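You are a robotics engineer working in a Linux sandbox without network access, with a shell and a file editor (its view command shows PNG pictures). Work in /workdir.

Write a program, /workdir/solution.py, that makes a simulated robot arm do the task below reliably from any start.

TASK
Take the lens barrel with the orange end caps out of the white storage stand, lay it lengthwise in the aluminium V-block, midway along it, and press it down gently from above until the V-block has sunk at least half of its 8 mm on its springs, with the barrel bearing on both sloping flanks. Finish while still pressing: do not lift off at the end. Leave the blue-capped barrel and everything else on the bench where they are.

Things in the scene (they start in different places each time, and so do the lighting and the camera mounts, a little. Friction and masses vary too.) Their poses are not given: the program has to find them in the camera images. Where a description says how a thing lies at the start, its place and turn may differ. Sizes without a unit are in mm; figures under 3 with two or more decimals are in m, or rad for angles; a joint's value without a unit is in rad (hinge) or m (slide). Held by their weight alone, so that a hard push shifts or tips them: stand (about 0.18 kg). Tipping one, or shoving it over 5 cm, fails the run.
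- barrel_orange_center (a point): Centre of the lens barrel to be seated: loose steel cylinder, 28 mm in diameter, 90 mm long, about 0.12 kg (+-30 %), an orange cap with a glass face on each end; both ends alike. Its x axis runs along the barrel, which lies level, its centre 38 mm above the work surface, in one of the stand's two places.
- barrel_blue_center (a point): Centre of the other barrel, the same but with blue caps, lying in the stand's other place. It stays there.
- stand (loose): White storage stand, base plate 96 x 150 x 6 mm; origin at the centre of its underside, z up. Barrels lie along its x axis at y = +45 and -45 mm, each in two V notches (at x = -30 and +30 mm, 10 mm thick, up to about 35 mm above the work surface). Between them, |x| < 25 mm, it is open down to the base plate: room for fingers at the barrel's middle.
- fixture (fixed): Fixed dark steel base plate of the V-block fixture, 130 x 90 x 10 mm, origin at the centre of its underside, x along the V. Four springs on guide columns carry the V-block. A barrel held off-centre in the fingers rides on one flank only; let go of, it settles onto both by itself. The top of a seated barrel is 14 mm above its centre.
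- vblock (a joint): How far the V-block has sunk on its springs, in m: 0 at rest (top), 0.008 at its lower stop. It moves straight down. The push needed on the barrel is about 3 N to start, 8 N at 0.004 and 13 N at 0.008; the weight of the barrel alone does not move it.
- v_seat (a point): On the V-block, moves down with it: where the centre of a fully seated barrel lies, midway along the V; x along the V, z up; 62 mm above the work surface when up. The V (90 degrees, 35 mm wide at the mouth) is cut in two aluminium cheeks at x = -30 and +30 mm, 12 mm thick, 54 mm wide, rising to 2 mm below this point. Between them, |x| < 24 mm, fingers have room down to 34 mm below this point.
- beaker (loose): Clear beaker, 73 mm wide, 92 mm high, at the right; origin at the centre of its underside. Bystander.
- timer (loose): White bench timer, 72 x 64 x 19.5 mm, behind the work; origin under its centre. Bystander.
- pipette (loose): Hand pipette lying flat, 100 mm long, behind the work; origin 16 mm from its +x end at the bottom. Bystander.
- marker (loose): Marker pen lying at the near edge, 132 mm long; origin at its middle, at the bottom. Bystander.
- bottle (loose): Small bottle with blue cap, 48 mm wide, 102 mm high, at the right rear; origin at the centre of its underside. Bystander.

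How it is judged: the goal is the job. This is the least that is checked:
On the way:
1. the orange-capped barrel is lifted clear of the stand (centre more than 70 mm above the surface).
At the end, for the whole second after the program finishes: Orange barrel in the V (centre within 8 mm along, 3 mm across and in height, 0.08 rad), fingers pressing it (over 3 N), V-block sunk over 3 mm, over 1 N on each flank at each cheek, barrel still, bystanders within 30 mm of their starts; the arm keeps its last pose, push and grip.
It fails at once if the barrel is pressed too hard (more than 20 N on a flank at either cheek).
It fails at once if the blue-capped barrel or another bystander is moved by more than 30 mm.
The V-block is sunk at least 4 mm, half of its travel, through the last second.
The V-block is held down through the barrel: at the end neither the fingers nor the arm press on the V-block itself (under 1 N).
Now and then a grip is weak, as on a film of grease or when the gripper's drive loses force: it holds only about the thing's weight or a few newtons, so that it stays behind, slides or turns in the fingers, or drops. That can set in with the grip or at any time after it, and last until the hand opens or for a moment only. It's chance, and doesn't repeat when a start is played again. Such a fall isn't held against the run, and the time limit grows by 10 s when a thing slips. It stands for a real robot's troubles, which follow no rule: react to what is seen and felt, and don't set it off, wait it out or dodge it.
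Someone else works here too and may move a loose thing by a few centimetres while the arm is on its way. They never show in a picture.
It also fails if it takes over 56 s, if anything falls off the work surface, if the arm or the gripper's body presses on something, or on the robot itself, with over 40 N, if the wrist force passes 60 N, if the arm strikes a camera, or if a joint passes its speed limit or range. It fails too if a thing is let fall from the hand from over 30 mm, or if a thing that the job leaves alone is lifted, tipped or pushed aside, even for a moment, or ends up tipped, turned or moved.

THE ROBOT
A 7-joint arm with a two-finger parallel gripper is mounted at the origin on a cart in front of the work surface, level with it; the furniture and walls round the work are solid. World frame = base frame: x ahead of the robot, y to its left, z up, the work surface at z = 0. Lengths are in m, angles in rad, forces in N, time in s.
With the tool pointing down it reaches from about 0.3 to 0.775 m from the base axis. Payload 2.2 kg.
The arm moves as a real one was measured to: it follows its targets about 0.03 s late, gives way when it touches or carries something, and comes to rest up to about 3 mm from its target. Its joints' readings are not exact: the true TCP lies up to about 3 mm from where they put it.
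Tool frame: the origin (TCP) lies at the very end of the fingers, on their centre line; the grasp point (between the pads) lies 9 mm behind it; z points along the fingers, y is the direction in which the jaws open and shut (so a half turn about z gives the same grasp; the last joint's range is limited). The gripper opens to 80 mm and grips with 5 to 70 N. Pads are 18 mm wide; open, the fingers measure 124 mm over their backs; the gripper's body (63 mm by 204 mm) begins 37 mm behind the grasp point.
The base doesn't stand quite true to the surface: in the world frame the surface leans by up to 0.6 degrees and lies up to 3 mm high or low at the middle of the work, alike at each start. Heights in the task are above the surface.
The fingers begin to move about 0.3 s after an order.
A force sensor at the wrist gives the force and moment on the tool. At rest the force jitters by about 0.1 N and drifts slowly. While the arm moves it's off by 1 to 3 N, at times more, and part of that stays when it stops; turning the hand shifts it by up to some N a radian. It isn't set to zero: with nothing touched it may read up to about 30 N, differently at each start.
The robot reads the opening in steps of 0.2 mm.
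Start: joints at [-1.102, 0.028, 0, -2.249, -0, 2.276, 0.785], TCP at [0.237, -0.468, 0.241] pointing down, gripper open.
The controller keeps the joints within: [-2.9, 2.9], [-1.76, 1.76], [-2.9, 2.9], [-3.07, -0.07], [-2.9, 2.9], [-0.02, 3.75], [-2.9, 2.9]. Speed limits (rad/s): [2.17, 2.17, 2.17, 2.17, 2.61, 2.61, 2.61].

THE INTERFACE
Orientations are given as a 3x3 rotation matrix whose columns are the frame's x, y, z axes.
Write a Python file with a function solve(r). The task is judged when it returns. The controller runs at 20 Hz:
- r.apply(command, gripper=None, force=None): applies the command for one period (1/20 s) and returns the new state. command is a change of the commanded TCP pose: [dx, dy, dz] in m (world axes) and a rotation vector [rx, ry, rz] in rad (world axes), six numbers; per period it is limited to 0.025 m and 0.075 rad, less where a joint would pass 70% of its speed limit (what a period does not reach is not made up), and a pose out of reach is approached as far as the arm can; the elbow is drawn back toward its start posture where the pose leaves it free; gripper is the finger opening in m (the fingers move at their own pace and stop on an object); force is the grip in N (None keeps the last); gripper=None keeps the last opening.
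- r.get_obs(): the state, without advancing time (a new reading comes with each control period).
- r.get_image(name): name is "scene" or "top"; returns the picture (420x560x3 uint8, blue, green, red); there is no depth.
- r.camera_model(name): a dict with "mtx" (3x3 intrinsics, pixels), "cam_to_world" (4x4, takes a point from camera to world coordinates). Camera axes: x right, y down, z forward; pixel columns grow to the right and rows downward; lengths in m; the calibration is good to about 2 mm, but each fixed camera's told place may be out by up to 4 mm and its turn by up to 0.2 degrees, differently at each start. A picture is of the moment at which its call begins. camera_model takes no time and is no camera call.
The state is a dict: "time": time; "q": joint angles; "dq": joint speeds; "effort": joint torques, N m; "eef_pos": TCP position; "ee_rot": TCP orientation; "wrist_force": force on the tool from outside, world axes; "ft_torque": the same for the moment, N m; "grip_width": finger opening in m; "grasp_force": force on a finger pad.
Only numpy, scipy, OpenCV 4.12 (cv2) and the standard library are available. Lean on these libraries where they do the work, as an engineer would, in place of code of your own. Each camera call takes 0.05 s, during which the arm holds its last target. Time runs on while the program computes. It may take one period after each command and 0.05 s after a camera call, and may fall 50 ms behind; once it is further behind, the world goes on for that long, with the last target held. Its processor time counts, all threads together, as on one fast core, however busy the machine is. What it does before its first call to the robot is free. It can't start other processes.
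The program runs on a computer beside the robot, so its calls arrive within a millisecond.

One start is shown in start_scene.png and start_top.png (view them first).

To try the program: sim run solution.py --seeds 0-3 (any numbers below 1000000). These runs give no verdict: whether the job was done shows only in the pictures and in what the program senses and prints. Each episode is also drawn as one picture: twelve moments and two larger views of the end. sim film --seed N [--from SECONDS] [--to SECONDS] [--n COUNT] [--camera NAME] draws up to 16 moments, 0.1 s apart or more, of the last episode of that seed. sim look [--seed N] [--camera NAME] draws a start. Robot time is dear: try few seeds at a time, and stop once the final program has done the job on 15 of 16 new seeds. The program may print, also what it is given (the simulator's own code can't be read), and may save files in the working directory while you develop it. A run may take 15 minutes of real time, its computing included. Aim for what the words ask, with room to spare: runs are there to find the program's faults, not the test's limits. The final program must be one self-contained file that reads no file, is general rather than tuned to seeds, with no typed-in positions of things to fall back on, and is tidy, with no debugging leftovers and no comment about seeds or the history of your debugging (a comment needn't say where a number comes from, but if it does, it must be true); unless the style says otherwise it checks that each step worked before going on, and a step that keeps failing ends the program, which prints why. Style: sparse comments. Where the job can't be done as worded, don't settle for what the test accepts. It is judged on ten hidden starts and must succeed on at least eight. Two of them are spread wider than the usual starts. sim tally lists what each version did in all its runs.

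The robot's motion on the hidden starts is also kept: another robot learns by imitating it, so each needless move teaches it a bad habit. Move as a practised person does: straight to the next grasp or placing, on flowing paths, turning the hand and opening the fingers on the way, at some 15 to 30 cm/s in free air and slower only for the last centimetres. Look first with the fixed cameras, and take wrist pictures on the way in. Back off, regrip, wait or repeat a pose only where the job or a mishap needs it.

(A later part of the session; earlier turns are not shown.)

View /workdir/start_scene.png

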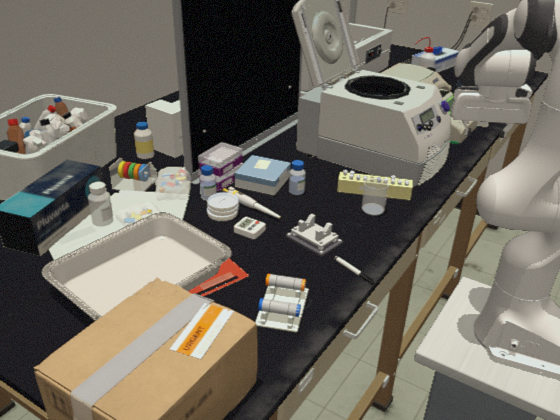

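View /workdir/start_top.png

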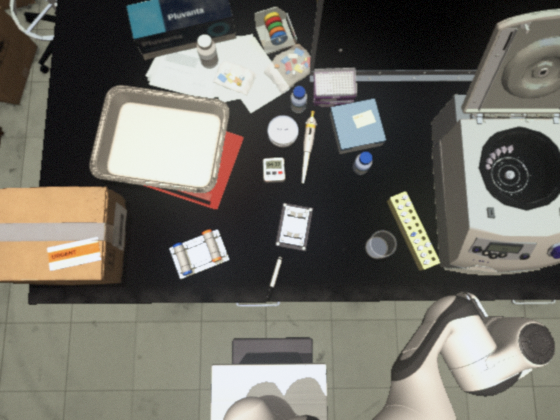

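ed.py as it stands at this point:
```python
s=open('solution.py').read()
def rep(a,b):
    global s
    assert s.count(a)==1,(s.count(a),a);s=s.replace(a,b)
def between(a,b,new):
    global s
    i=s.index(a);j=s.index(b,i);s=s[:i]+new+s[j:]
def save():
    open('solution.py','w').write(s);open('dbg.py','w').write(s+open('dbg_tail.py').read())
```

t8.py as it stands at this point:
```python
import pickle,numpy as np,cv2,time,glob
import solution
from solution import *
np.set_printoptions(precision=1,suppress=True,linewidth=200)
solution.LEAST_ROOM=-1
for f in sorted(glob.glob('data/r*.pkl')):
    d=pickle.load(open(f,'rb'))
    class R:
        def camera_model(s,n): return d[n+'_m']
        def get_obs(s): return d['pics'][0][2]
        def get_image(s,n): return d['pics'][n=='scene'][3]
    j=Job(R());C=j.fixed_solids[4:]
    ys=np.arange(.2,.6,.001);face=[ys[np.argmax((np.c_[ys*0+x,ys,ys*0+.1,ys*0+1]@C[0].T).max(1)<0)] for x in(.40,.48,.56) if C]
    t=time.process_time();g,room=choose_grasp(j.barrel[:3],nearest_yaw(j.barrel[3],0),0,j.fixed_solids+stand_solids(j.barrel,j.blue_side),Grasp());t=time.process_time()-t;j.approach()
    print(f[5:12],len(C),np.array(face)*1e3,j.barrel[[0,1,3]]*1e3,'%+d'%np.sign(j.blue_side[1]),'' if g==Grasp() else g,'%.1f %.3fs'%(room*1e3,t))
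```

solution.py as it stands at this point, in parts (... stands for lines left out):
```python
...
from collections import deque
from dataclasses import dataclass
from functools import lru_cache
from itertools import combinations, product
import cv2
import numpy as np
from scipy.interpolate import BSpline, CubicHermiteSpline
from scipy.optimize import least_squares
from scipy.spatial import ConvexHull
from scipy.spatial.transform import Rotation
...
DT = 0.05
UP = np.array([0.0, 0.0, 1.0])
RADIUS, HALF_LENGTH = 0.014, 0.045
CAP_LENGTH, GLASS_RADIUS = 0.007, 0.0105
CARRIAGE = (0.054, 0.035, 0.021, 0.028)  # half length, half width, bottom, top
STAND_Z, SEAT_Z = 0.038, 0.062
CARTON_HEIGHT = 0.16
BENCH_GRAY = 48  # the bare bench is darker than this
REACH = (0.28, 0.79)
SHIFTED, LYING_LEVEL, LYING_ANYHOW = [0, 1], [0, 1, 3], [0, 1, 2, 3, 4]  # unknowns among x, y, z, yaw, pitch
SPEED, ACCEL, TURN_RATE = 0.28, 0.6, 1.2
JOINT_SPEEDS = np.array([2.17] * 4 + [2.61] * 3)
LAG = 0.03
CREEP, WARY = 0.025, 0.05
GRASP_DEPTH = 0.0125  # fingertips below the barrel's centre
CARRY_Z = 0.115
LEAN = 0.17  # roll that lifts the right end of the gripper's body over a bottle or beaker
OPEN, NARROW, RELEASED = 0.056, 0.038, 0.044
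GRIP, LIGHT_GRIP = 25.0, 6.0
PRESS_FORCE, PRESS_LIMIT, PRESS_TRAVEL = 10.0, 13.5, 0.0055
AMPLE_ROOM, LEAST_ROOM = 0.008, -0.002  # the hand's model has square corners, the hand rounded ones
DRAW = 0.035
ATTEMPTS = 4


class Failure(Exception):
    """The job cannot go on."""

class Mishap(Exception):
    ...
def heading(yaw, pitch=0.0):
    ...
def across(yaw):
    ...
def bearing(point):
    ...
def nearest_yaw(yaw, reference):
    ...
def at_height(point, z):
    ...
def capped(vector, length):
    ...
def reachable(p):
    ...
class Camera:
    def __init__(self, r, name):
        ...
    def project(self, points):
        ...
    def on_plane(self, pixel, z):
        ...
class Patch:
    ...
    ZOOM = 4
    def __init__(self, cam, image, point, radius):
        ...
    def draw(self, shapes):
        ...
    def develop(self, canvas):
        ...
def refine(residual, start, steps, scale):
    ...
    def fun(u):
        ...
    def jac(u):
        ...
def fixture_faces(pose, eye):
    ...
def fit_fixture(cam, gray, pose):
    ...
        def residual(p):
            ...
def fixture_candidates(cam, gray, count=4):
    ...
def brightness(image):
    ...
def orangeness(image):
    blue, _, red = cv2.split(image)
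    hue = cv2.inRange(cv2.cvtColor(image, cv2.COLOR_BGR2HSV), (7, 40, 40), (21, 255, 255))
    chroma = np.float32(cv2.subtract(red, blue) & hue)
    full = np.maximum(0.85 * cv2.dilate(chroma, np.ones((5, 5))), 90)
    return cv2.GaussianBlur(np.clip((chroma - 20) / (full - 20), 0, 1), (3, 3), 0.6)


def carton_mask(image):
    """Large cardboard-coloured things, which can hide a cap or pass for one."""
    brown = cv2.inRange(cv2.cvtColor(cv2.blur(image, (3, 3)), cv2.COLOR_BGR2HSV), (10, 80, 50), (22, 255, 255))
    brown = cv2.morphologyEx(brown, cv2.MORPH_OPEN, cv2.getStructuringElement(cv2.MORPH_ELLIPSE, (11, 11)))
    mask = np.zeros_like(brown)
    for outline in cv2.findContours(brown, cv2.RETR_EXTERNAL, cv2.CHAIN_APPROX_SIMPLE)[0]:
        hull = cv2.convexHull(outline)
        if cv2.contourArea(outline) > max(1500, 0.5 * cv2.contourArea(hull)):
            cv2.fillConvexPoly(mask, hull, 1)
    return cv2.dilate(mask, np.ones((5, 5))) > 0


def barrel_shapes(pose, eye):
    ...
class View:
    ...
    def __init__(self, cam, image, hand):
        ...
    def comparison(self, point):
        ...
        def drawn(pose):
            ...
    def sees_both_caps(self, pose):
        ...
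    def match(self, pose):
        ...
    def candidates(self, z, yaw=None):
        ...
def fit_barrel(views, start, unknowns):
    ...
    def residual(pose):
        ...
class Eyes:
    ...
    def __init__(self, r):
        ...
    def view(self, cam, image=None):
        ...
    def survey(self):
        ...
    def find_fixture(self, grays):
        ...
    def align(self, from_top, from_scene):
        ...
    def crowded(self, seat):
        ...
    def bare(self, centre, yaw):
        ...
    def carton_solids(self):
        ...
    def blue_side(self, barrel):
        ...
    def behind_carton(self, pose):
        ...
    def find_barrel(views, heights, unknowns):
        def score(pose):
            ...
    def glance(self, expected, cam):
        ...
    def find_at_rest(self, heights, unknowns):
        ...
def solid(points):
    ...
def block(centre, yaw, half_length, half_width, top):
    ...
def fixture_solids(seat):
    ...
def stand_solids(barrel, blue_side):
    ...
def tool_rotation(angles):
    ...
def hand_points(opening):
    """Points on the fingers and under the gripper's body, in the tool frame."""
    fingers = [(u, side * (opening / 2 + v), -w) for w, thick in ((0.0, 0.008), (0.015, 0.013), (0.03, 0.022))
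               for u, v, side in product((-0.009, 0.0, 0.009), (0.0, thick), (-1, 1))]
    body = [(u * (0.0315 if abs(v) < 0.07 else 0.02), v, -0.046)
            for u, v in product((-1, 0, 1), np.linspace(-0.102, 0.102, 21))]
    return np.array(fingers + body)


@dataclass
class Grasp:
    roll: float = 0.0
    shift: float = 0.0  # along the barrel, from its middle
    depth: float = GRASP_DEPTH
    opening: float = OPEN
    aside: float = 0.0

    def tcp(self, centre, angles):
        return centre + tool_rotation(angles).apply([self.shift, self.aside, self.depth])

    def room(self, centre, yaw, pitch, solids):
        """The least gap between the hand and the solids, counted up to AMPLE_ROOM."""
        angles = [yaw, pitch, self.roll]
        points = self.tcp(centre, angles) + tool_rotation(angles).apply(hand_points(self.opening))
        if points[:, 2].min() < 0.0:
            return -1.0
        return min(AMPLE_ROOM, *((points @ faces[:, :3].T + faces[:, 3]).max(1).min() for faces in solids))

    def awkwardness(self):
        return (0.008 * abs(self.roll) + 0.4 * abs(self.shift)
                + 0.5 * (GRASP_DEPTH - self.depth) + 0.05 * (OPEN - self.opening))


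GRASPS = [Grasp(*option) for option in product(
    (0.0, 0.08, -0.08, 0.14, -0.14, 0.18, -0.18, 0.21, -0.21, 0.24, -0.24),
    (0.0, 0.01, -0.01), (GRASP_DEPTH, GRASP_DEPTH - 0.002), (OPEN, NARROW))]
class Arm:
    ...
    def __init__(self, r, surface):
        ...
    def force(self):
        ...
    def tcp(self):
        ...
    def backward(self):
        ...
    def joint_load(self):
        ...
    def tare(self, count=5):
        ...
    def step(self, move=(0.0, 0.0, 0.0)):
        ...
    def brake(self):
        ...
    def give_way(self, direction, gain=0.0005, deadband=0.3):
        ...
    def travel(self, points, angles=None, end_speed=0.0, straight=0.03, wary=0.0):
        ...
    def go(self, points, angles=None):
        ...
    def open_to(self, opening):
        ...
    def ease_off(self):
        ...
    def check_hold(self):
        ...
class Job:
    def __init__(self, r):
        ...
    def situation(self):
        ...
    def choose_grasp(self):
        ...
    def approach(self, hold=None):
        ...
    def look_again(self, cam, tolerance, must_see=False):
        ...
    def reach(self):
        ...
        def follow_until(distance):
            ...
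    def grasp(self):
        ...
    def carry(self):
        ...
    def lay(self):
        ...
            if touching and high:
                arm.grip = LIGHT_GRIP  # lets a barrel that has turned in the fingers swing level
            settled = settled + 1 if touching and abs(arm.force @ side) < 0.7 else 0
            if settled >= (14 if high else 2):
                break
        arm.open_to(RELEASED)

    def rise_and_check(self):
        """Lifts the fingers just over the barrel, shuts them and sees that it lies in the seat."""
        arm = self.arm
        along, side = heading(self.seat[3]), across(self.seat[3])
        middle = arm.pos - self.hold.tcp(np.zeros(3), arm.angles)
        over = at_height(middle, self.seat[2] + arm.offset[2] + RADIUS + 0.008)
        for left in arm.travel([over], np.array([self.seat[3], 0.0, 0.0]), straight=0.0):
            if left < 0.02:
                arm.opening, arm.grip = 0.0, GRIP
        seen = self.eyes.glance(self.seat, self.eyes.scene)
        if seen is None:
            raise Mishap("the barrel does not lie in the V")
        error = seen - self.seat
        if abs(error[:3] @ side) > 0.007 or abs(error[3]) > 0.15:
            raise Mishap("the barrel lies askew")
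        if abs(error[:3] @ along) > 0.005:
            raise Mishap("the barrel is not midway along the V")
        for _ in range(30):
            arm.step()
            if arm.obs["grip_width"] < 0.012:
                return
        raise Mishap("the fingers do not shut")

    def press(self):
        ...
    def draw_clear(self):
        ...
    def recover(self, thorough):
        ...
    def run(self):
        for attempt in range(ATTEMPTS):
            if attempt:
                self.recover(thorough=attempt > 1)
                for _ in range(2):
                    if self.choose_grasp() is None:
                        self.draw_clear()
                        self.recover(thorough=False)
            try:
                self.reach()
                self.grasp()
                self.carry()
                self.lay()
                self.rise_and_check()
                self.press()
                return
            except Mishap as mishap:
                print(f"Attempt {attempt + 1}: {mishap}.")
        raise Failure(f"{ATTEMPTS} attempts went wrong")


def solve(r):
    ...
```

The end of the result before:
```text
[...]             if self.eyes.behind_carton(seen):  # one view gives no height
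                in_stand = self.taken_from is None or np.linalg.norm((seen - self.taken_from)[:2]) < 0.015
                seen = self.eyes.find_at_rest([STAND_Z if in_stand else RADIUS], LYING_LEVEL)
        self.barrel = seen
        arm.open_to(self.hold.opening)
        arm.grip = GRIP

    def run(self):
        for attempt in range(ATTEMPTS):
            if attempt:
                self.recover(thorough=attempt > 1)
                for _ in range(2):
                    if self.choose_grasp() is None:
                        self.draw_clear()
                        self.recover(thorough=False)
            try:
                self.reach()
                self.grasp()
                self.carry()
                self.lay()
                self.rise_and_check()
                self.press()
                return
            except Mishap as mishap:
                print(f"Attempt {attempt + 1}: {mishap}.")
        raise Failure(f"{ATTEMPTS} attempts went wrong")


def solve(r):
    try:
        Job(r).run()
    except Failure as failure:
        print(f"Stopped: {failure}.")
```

```bash
cd /workdir; sed -i 's/(0.0, 0.01, -0.01), (GRASP_DEPTH/(0.0, 0.006, -0.006), (GRASP_DEPTH/; s/^DRAW = 0.035$/DRAW = 0.035  # how far a fallen barrel is drawn from what it lies against/' solution.py; python3 -c "import solution" && sim run solution.py --seeds 1000-1007 > f1.txt; cat f1.txt | grep -v printed; grep -q Traceback f1.txt || sim run solution.py --seeds 1008-1015 | tee f2.txt | grep -v printed
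python3 - <<'E'
import re,cv2,numpy as np
P=re.findall(r'picture: (\S+)',open('f1.txt').read()+open('f2.txt').read());T=[]
for p in P:
    im=cv2.resize(cv2.imread(p)[835:1055,800:1045],None,fx=2,fy=2,interpolation=cv2.INTER_CUBIC);cv2.putText(im,p[-8:-4],(400,430),0,.8,(0,255,0),2);T.append(im)
while len(T)%4:T.append(T[0]*0)
cv2.imwrite('t.png',np.vstack([np.hstack(T[k:k+4]) for k in range(0,len(T),4)]))
E
```

View /workdir/t.png

```text
seed 1000: ran (12.08 s, 0.13 s of it while the program computed)
  peaks (forces smoothed over 0.04 s; joint_speed as a share of its limit): {'wrist_N': 9.87, 'joint_speed': 0.47}
    Pressing with 10.0 N; the V-block is down about 5.9 mm.
seed 1001: ran (10.78 s, 0.13 s of it while the program computed)
  peaks (forces smoothed over 0.04 s; joint_speed as a share of its limit): {'wrist_N': 9.83, 'joint_speed': 0.37}
    Pressing with 10.2 N; the V-block is down about 5.9 mm.
seed 1002: ran (10.92 s, 0.07 s of it while the program computed)
  peaks (forces smoothed over 0.04 s; joint_speed as a share of its limit): {'wrist_N': 9.81, 'joint_speed': 0.37}
    Pressing with 10.1 N; the V-block is down about 6.4 mm.
seed 1003: ran (33.76 s, 0.11 s of it while the program computed)
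  peaks (forces smoothed over 0.04 s; joint_speed as a share of its limit): {'wrist_N': 3.29, 'joint_speed': 0.43}
    Attempt 1: the barrel does not lie in the V.
    Attempt 2: the barrel does not lie in the V.
    Attempt 3: the barrel does not lie in the V.
    Attempt 4: the barrel does not lie in the V.
    Stopped: 4 attempts went wrong.
seed 1004: ran (11.77 s, 0.12 s of it while the program computed)
  peaks (forces smoothed over 0.04 s; joint_speed as a share of its limit): {'wrist_N': 9.64, 'joint_speed': 0.36}
    Pressing with 10.2 N; the V-block is down about 6.2 mm.
seed 1005: ran (12.12 s, 0.12 s of it while the program computed)
  peaks (forces smoothed over 0.04 s; joint_speed as a share of its limit): {'wrist_N': 9.9, 'joint_speed': 0.46}
    Pressing with 10.0 N; the V-block is down about 6.6 mm.
seed 1006: ran (11.69 s, 0.09 s of it while the program computed)
  peaks (forces smoothed over 0.04 s; joint_speed as a share of its limit): {'wrist_N': 10.12, 'joint_speed': 0.39}
    Pressing with 10.1 N; the V-block is down about 6.3 mm.
seed 1007: ran (11.69 s, 0.09 s of it while the program computed)
  peaks (forces smoothed over 0.04 s; joint_speed as a share of its limit): {'wrist_N': 9.95, 'joint_speed': 0.45}
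    Pressing with 10.2 N; the V-block is down about 6.8 mm.
seed 1000 drawn, picture: /workdir/pics/film_90_1000.png
seed 1001 drawn, picture: /workdir/pics/film_90_1001.png
seed 1002 drawn, picture: /workdir/pics/film_90_1002.png
seed 1003 drawn, picture: /workdir/pics/film_90_1003.png
seed 1004 drawn, picture: /workdir/pics/film_90_1004.png
seed 1005 drawn, picture: /workdir/pics/film_90_1005.png
seed 1006 drawn, picture: /workdir/pics/film_90_1006.png
seed 1007 drawn, picture: /workdir/pics/film_90_1007.png
8 run
seed 1008: ran (11.71 s, 0.11 s of it while the program computed)
  peaks (forces smoothed over 0.04 s; joint_speed as a share of its limit): {'wrist_N': 9.46, 'joint_speed': 0.35}
    Pressing with 9.9 N; the V-block is down about 6.9 mm.
seed 1009: ran (12.48 s, 0.18 s of it while the program computed)
  peaks (forces smoothed over 0.04 s; joint_speed as a share of its limit): {'wrist_N': 10.05, 'joint_speed': 0.31}
    Pressing with 9.9 N; the V-block is down about 6.4 mm.
seed 1010: ran (11.98 s, 0.13 s of it while the program computed)
  peaks (forces smoothed over 0.04 s; joint_speed as a share of its limit): {'wrist_N': 9.98, 'joint_speed': 0.36}
    Pressing with 10.0 N; the V-block is down about 6.3 mm.
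seed 1011: ran (12.65 s, 0.1 s of it while the program computed)
  peaks (forces smoothed over 0.04 s; joint_speed as a share of its limit): {'wrist_N': 9.53, 'joint_speed': 0.36}
    Pressing with 9.9 N; the V-block is down about 6.0 mm.
seed 1012: ran (11.54 s, 0.09 s of it while the program computed)
  peaks (forces smoothed over 0.04 s; joint_speed as a share of its limit): {'wrist_N': 9.87, 'joint_speed': 0.36}
    Pressing with 10.0 N; the V-block is down about 5.9 mm.
seed 1013: ran (12.65 s, 0.1 s of it while the program computed)
  peaks (forces smoothed over 0.04 s; joint_speed as a share of its limit): {'wrist_N': 10.11, 'joint_speed': 0.49}
    Pressing with 10.0 N; the V-block is down about 6.7 mm.
seed 1014: ran (11.8 s, 0.1 s of it while the program computed)
  peaks (forces smoothed over 0.04 s; joint_speed as a share of its limit): {'wrist_N': 9.96, 'joint_speed': 0.32}
    Pressing with 9.8 N; the V-block is down about 6.1 mm.
seed 1015: ran (11.66 s, 0.16 s of it while the program computed)
  peaks (forces smoothed over 0.04 s; joint_speed as a share of its limit): {'wrist_N': 9.9, 'joint_speed': 0.37}
    Pressing with 10.1 N; the V-block is down about 6.2 mm.
seed 1008 drawn, picture: /workdir/pics/film_98_1008.png
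seed 1009 drawn, picture: /workdir/pics/film_98_1009.png
seed 1010 drawn, picture: /workdir/pics/film_98_1010.png
seed 1011 drawn, picture: /workdir/pics/film_98_1011.png
seed 1012 drawn, picture: /workdir/pics/film_98_1012.png
seed 1013 drawn, picture: /workdir/pics/film_98_1013.png
seed 1014 drawn, picture: /workdir/pics/film_98_1014.png
seed 1015 drawn, picture: /workdir/pics/film_98_1015.png
8 run
```

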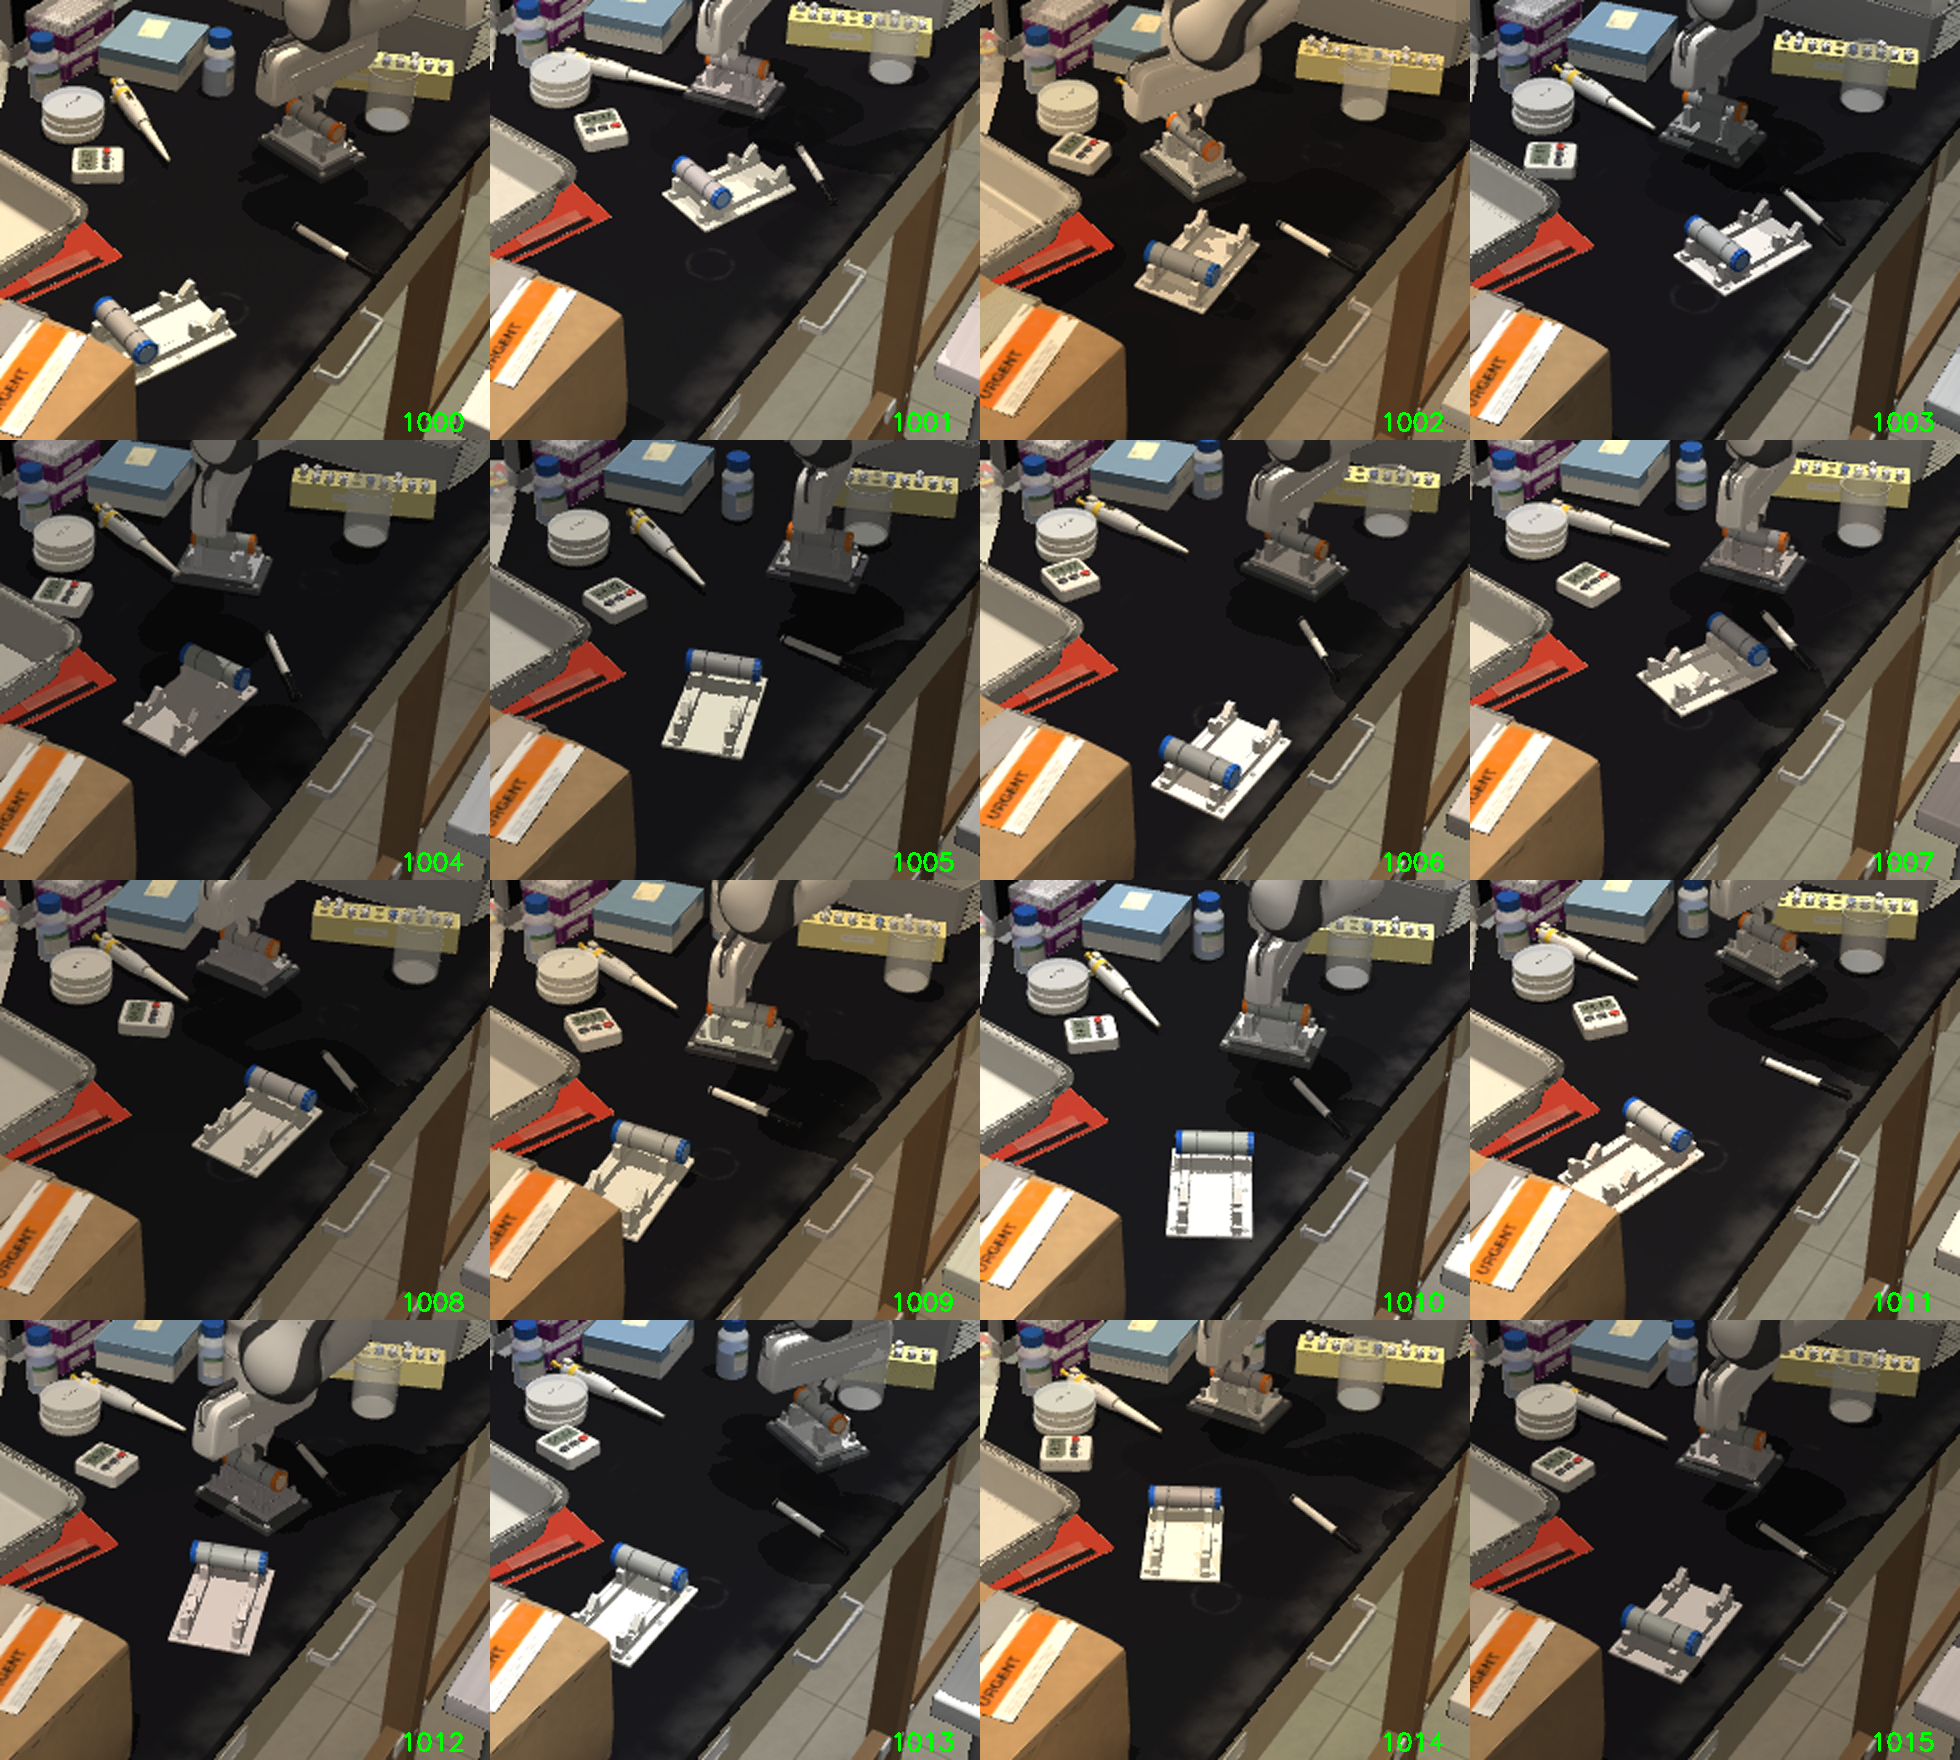

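```bash
cd /workdir; (cat solution.py; echo "ATTEMPTS=1"; cat dbg_tail.py) > dbg1.py; sim run dbg1.py --seeds 1003 > o.txt; K=$(grep -oE '\br[0-9]{6}' o.txt); echo $K
cat > t9.py <<'E'
import pickle,numpy as np,cv2,glob,sys,solution
from solution import *
np.set_printoptions(precision=2,suppress=True,linewidth=200)
def mk(floor,rel):
    def o(image):
        blue,_,red=cv2.split(image)
        hue=cv2.inRange(cv2.cvtColor(image,cv2.COLOR_BGR2HSV),(7,40,40),(21,255,255))
        c=np.float32(cv2.subtract(red,blue)&hue)
        if not rel: 
            full=np.maximum(.85*cv2.dilate(c,np.ones((5,5))),floor);return cv2.GaussianBlur(np.clip((c-20)/(full-20),0,1),(3,3),.6)
        least=np.clip(.5*np.float32(red),floor,90);full=np.maximum(.85*cv2.dilate(c,np.ones((5,5))),least);n=.22*least
        return cv2.GaussianBlur(np.clip((c-n)/(full-n),0,1),(3,3),.6)
    return o
V={'old':mk(90,0),'rel40':mk(40,1)};out={}
for f in sorted(glob.glob('data/r*.pkl')):
    d=pickle.load(open(f,'rb'))
    class R:
        p=None;g=1
        def camera_model(s,n): return d[n+'_m']
        def get_obs(s): return (s.p or d['pics'][0])[2]
        def get_image(s,n): return np.uint8((s.p or d['pics'][n=='scene'])[3]*s.g)
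    for k,o in V.items():
        solution.orangeness=o;r=R();j=Job(r)
        for tag,e in(('reach',j.barrel),('rise_and_check',j.seat)):
            P=[p for p in d['pics'] if p[0]==tag and p[1]=='scene']
            if not P or j.eyes.behind_carton(e):continue
            r.p=P[0]
            for r.g in(1,.7):
                p=j.eyes.glance(e,j.eyes.scene);m=j.eyes.view(j.eyes.scene).match(e if p is None else p)
                q=(e if p is None else p)-e;row=[m,q[:3]@heading(e[3])*1e3,q[:3]@across(e[3])*1e3,q[3]]
                out.setdefault((tag,k,r.g),[]).append(row)
                if sys.argv[1] in f:print(tag,k,r.g,np.array(row))
for k,v in sorted(out.items()):print(k,len(v),np.min(v,0),np.mean(v,0),np.max(v,0))
E
OMP_NUM_THREADS=1 python3 t9.py $K
```

```text
r287516
reach old 1 [ 0.88 -0.44  0.88  0.01]
reach old 0.7 [0.82 0.   0.   0.  ]
rise_and_check old 1 [0.65 0.   0.   0.  ]
rise_and_check old 0.7 [0.39 0.   0.   0.  ]
reach rel40 1 [ 0.92 -0.69  0.91  0.01]
reach rel40 0.7 [ 0.91 -0.62  0.96  0.  ]
rise_and_check rel40 1 [ 0.89 -1.89 -0.69 -0.  ]
rise_and_check rel40 0.7 [ 0.87 -1.74 -0.94 -0.  ]
('reach', 'old', 0.7) 39 [ 0.81 -1.66 -3.22 -0.01] [ 0.89  0.11 -0.05  0.  ] [0.94 1.65 2.28 0.02]
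('reach', 'old', 1) 39 [ 0.88 -1.9  -2.45 -0.02] [ 0.93 -0.09  0.23  0.  ] [0.95 1.21 2.66 0.02]
('reach', 'rel40', 0.7) 39 [ 0.91 -1.9  -1.97 -0.02] [ 0.94 -0.15  0.27  0.  ] [0.95 1.13 2.33 0.01]
('reach', 'rel40', 1) 39 [ 0.91 -1.92 -1.79 -0.02] [ 0.94 -0.15  0.27 -0.  ] [0.96 1.09 2.35 0.01]
('rise_and_check', 'old', 0.7) 40 [ 0.39 -2.35 -6.07 -0.  ] [ 0.78 -0.8  -1.48 -0.  ] [0.91 2.16 0.86 0.  ]
('rise_and_check', 'old', 1) 40 [ 0.65 -2.68 -3.6  -0.  ] [ 0.89 -1.24 -1.21 -0.  ] [0.93 1.89 0.62 0.  ]
('rise_and_check', 'rel40', 0.7) 40 [ 0.87 -2.75 -2.88 -0.01] [ 0.91 -1.35 -1.13 -0.  ] [0.93 1.91 0.71 0.  ]
('rise_and_check', 'rel40', 1) 40 [ 0.88 -2.78 -3.07 -0.  ] [ 0.91 -1.4  -1.13 -0.  ] [0.93 1.91 0.68 0.  ]
```

```bash
cd /workdir; python3 - <<'E'
from ed import *
between("    full = np.maximum(0.85","\n\ndef carton_mask",'''    least = np.clip(0.5 * np.float32(red), 40, 90)  # a cap in the arm's shadow has less colour
    full = np.maximum(0.85 * cv2.dilate(chroma, np.ones((5, 5))), least)
    tint = 0.22 * least
    return cv2.GaussianBlur(np.clip((chroma - tint) / (full - tint), 0, 1), (3, 3), 0.6)
''')
save()
E
sim run solution.py --seeds 1003 | tee o.txt; grep -q Pressing o.txt && { sim run solution.py --seeds 2000-2007 > f1.txt; sim run solution.py --seeds 2008-2015 > f2.txt; cat f1.txt f2.txt | grep -v -e printed -e drawn; }
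python3 - <<'E'
import re,cv2,numpy as np
P=re.findall(r'picture: (\S+)',open('f1.txt').read()+open('f2.txt').read());T=[]
for p in P:
    im=cv2.resize(cv2.imread(p)[835:1055,800:1045],None,fx=2,fy=2,interpolation=cv2.INTER_CUBIC);cv2.putText(im,p[-8:-4],(400,430),0,.8,(0,255,0),2);T.append(im)
cv2.imwrite('t.png',np.vstack([np.hstack(T[k:k+4]) for k in range(0,len(T),4)]))
E
sim tally | tail -40
```

View /workdir/t.png

```text
seed 1003: ran (10.64 s, 0.09 s of it while the program computed)
  peaks (forces smoothed over 0.04 s; joint_speed as a share of its limit): {'wrist_N': 9.79, 'joint_speed': 0.43}
  printed:
    Pressing with 9.8 N; the V-block is down about 6.2 mm.
seed 1003 drawn, picture: /workdir/pics/film_100_1003.png
1 run
seed 2000: ran (12.85 s, 0.15 s of it while the program computed)
  peaks (forces smoothed over 0.04 s; joint_speed as a share of its limit): {'wrist_N': 10.03, 'joint_speed': 0.32}
    Pressing with 10.1 N; the V-block is down about 6.8 mm.
seed 2001: ran (11.4 s, 0.05 s of it while the program computed)
  peaks (forces smoothed over 0.04 s; joint_speed as a share of its limit): {'wrist_N': 9.68, 'joint_speed': 0.52}
    Pressing with 9.8 N; the V-block is down about 6.3 mm.
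seed 2002: ran (12.09 s, 0.09 s of it while the program computed)
  peaks (forces smoothed over 0.04 s; joint_speed as a share of its limit): {'wrist_N': 9.83, 'joint_speed': 0.57}
    Pressing with 9.8 N; the V-block is down about 6.1 mm.
seed 2003: ran (11.66 s, 0.11 s of it while the program computed)
  peaks (forces smoothed over 0.04 s; joint_speed as a share of its limit): {'wrist_N': 9.51, 'joint_speed': 0.34}
    Pressing with 9.7 N; the V-block is down about 6.3 mm.
seed 2004: ran (11.05 s, 0.1 s of it while the program computed)
  peaks (forces smoothed over 0.04 s; joint_speed as a share of its limit): {'wrist_N': 10.02, 'joint_speed': 0.57}
    Pressing with 10.2 N; the V-block is down about 6.3 mm.
seed 2005: ran (12.12 s, 0.12 s of it while the program computed)
  peaks (forces smoothed over 0.04 s; joint_speed as a share of its limit): {'wrist_N': 9.58, 'joint_speed': 0.5}
    Pressing with 9.7 N; the V-block is down about 6.0 mm.
seed 2006: ran (12.68 s, 0.13 s of it while the program computed)
  peaks (forces smoothed over 0.04 s; joint_speed as a share of its limit): {'wrist_N': 9.84, 'joint_speed': 0.31}
    Pressing with 10.2 N; the V-block is down about 6.5 mm.
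seed 2007: ran (12.17 s, 0.12 s of it while the program computed)
  peaks (forces smoothed over 0.04 s; joint_speed as a share of its limit): {'wrist_N': 10.06, 'joint_speed': 0.51}
    Pressing with 10.2 N; the V-block is down about 6.3 mm.
8 run
seed 2008: ran (11.52 s, 0.07 s of it while the program computed)
  peaks (forces smoothed over 0.04 s; joint_speed as a share of its limit): {'wrist_N': 9.66, 'joint_speed': 0.35}
    Pressing with 9.8 N; the V-block is down about 5.8 mm.
seed 2009: ran (12.3 s, 0.1 s of it while the program computed)
  peaks (forces smoothed over 0.04 s; joint_speed as a share of its limit): {'wrist_N': 9.78, 'joint_speed': 0.32}
    Pressing with 10.1 N; the V-block is down about 6.6 mm.
seed 2010: ran (12.8 s, 0.1 s of it while the program computed)
  peaks (forces smoothed over 0.04 s; joint_speed as a share of its limit): {'wrist_N': 9.42, 'joint_speed': 0.4}
    Pressing with 9.8 N; the V-block is down about 6.2 mm.
seed 2011: ran (10.87 s, 0.12 s of it while the program computed)
  peaks (forces smoothed over 0.04 s; joint_speed as a share of its limit): {'wrist_N': 9.83, 'joint_speed': 0.46}
    Pressing with 10.0 N; the V-block is down about 6.2 mm.
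seed 2012: ran (12.04 s, 0.14 s of it while the program computed)
  peaks (forces smoothed over 0.04 s; joint_speed as a share of its limit): {'wrist_N': 9.68, 'joint_speed': 0.54}
    Pressing with 9.9 N; the V-block is down about 6.4 mm.
seed 2013: ran (11.48 s, 0.13 s of it while the program computed)
  peaks (forces smoothed over 0.04 s; joint_speed as a share of its limit): {'wrist_N': 10.0, 'joint_speed': 0.31}
    Pressing with 9.9 N; the V-block is down about 7.1 mm.
seed 2014: ran (13.54 s, 0.14 s of it while the program computed)
  peaks (forces smoothed over 0.04 s; joint_speed as a share of its limit): {'wrist_N': 9.52, 'joint_speed': 0.34}
    Pressing with 10.2 N; the V-block is down about 6.6 mm.
seed 2015: ran (11.32 s, 0.07 s of it while the program computed)
  peaks (forces smoothed over 0.04 s; joint_speed as a share of its limit): {'wrist_N': 10.3, 'joint_speed': 0.47}
    Pressing with 10.1 N; the V-block is down about 6.8 mm.
8 run
versions 1-11: 59 runs
version 12, i_drop.py: 4 runs, on seeds 36-39; peak wrist force 68 N, highest fall 757 mm, largest shift of a thing to be left alone 66 mm
version 13, dbg.py: 2 runs, on seeds 34,39; peak wrist force 10 N, highest fall 0 mm, largest shift of a thing to be left alone 0 mm
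version 14, i_drop.py: 2 runs, on seeds 37-38; peak wrist force 0 N, highest fall 0 mm, largest shift of a thing to be left alone 0 mm
version 15, i_tilt.py: 1 runs, on seeds 35; peak wrist force 0 N, highest fall 0 mm, largest shift of a thing to be left alone 0 mm
version 16, i_drop.py: 5 runs, on seeds 37-38,40-42; peak wrist force 4 N, highest fall 94 mm, largest shift of a thing to be left alone 1 mm
version 17, i_tilt.py: 1 runs, on seeds 35; peak wrist force 10 N, highest fall 0 mm, largest shift of a thing to be left alone 0 mm
version 18, i_drop.py: 4 runs, on seeds 37,40-42; peak wrist force 10 N, highest fall 90 mm, largest shift of a thing to be left alone 1 mm
version 19, i_drop.py: 1 runs, on seeds 40; peak wrist force 10 N, highest fall 82 mm, largest shift of a thing to be left alone 0 mm
version 20, i_drop.py: 3 runs, on seeds 37-38,42; peak wrist force 10 N, highest fall 90 mm, largest shift of a thing to be left alone 1 mm
version 21, solution.py: 16 runs, on seeds 1000-1015; peak wrist force 10 N, highest fall 0 mm, largest shift of a thing to be left alone 2 mm
version 22, dbg1.py: 1 runs, on seeds 1003; peak wrist force 3 N, highest fall 0 mm, largest shift of a thing to be left alone 0 mm
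version 23, solution.py as it stands: 17 runs, on seeds 1003,2000-2015; peak wrist force 10 N, highest fall 0 mm, largest shift of a thing to be left alone 2 mm
```

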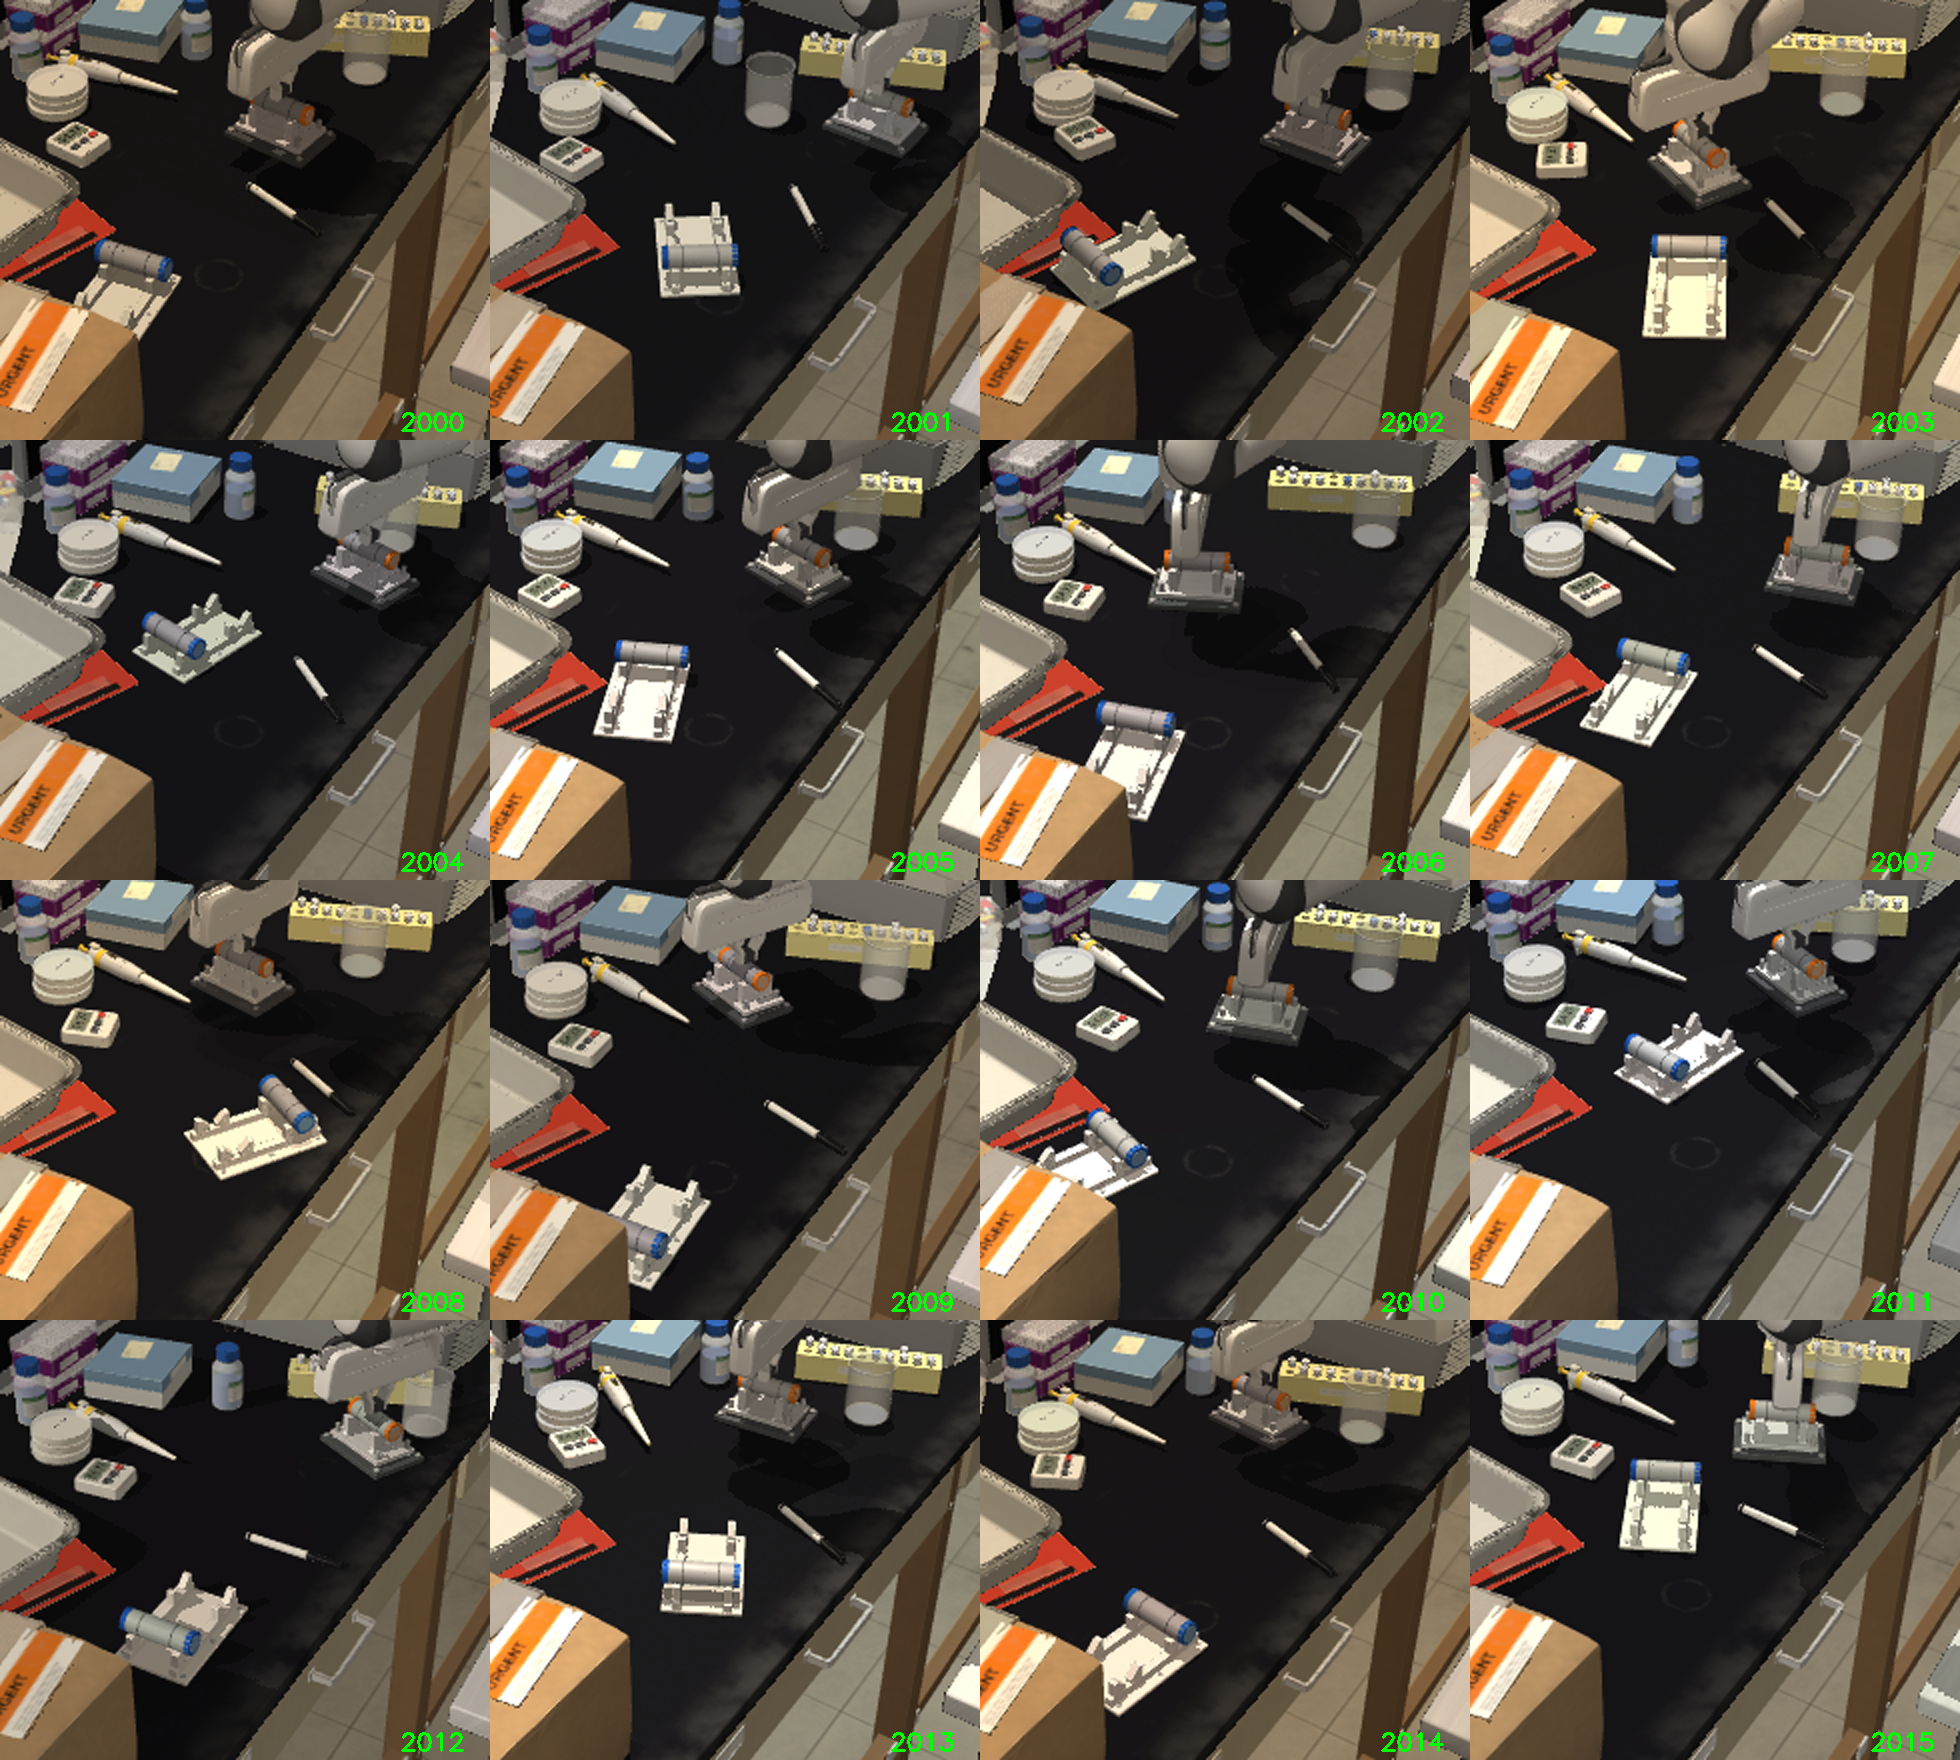

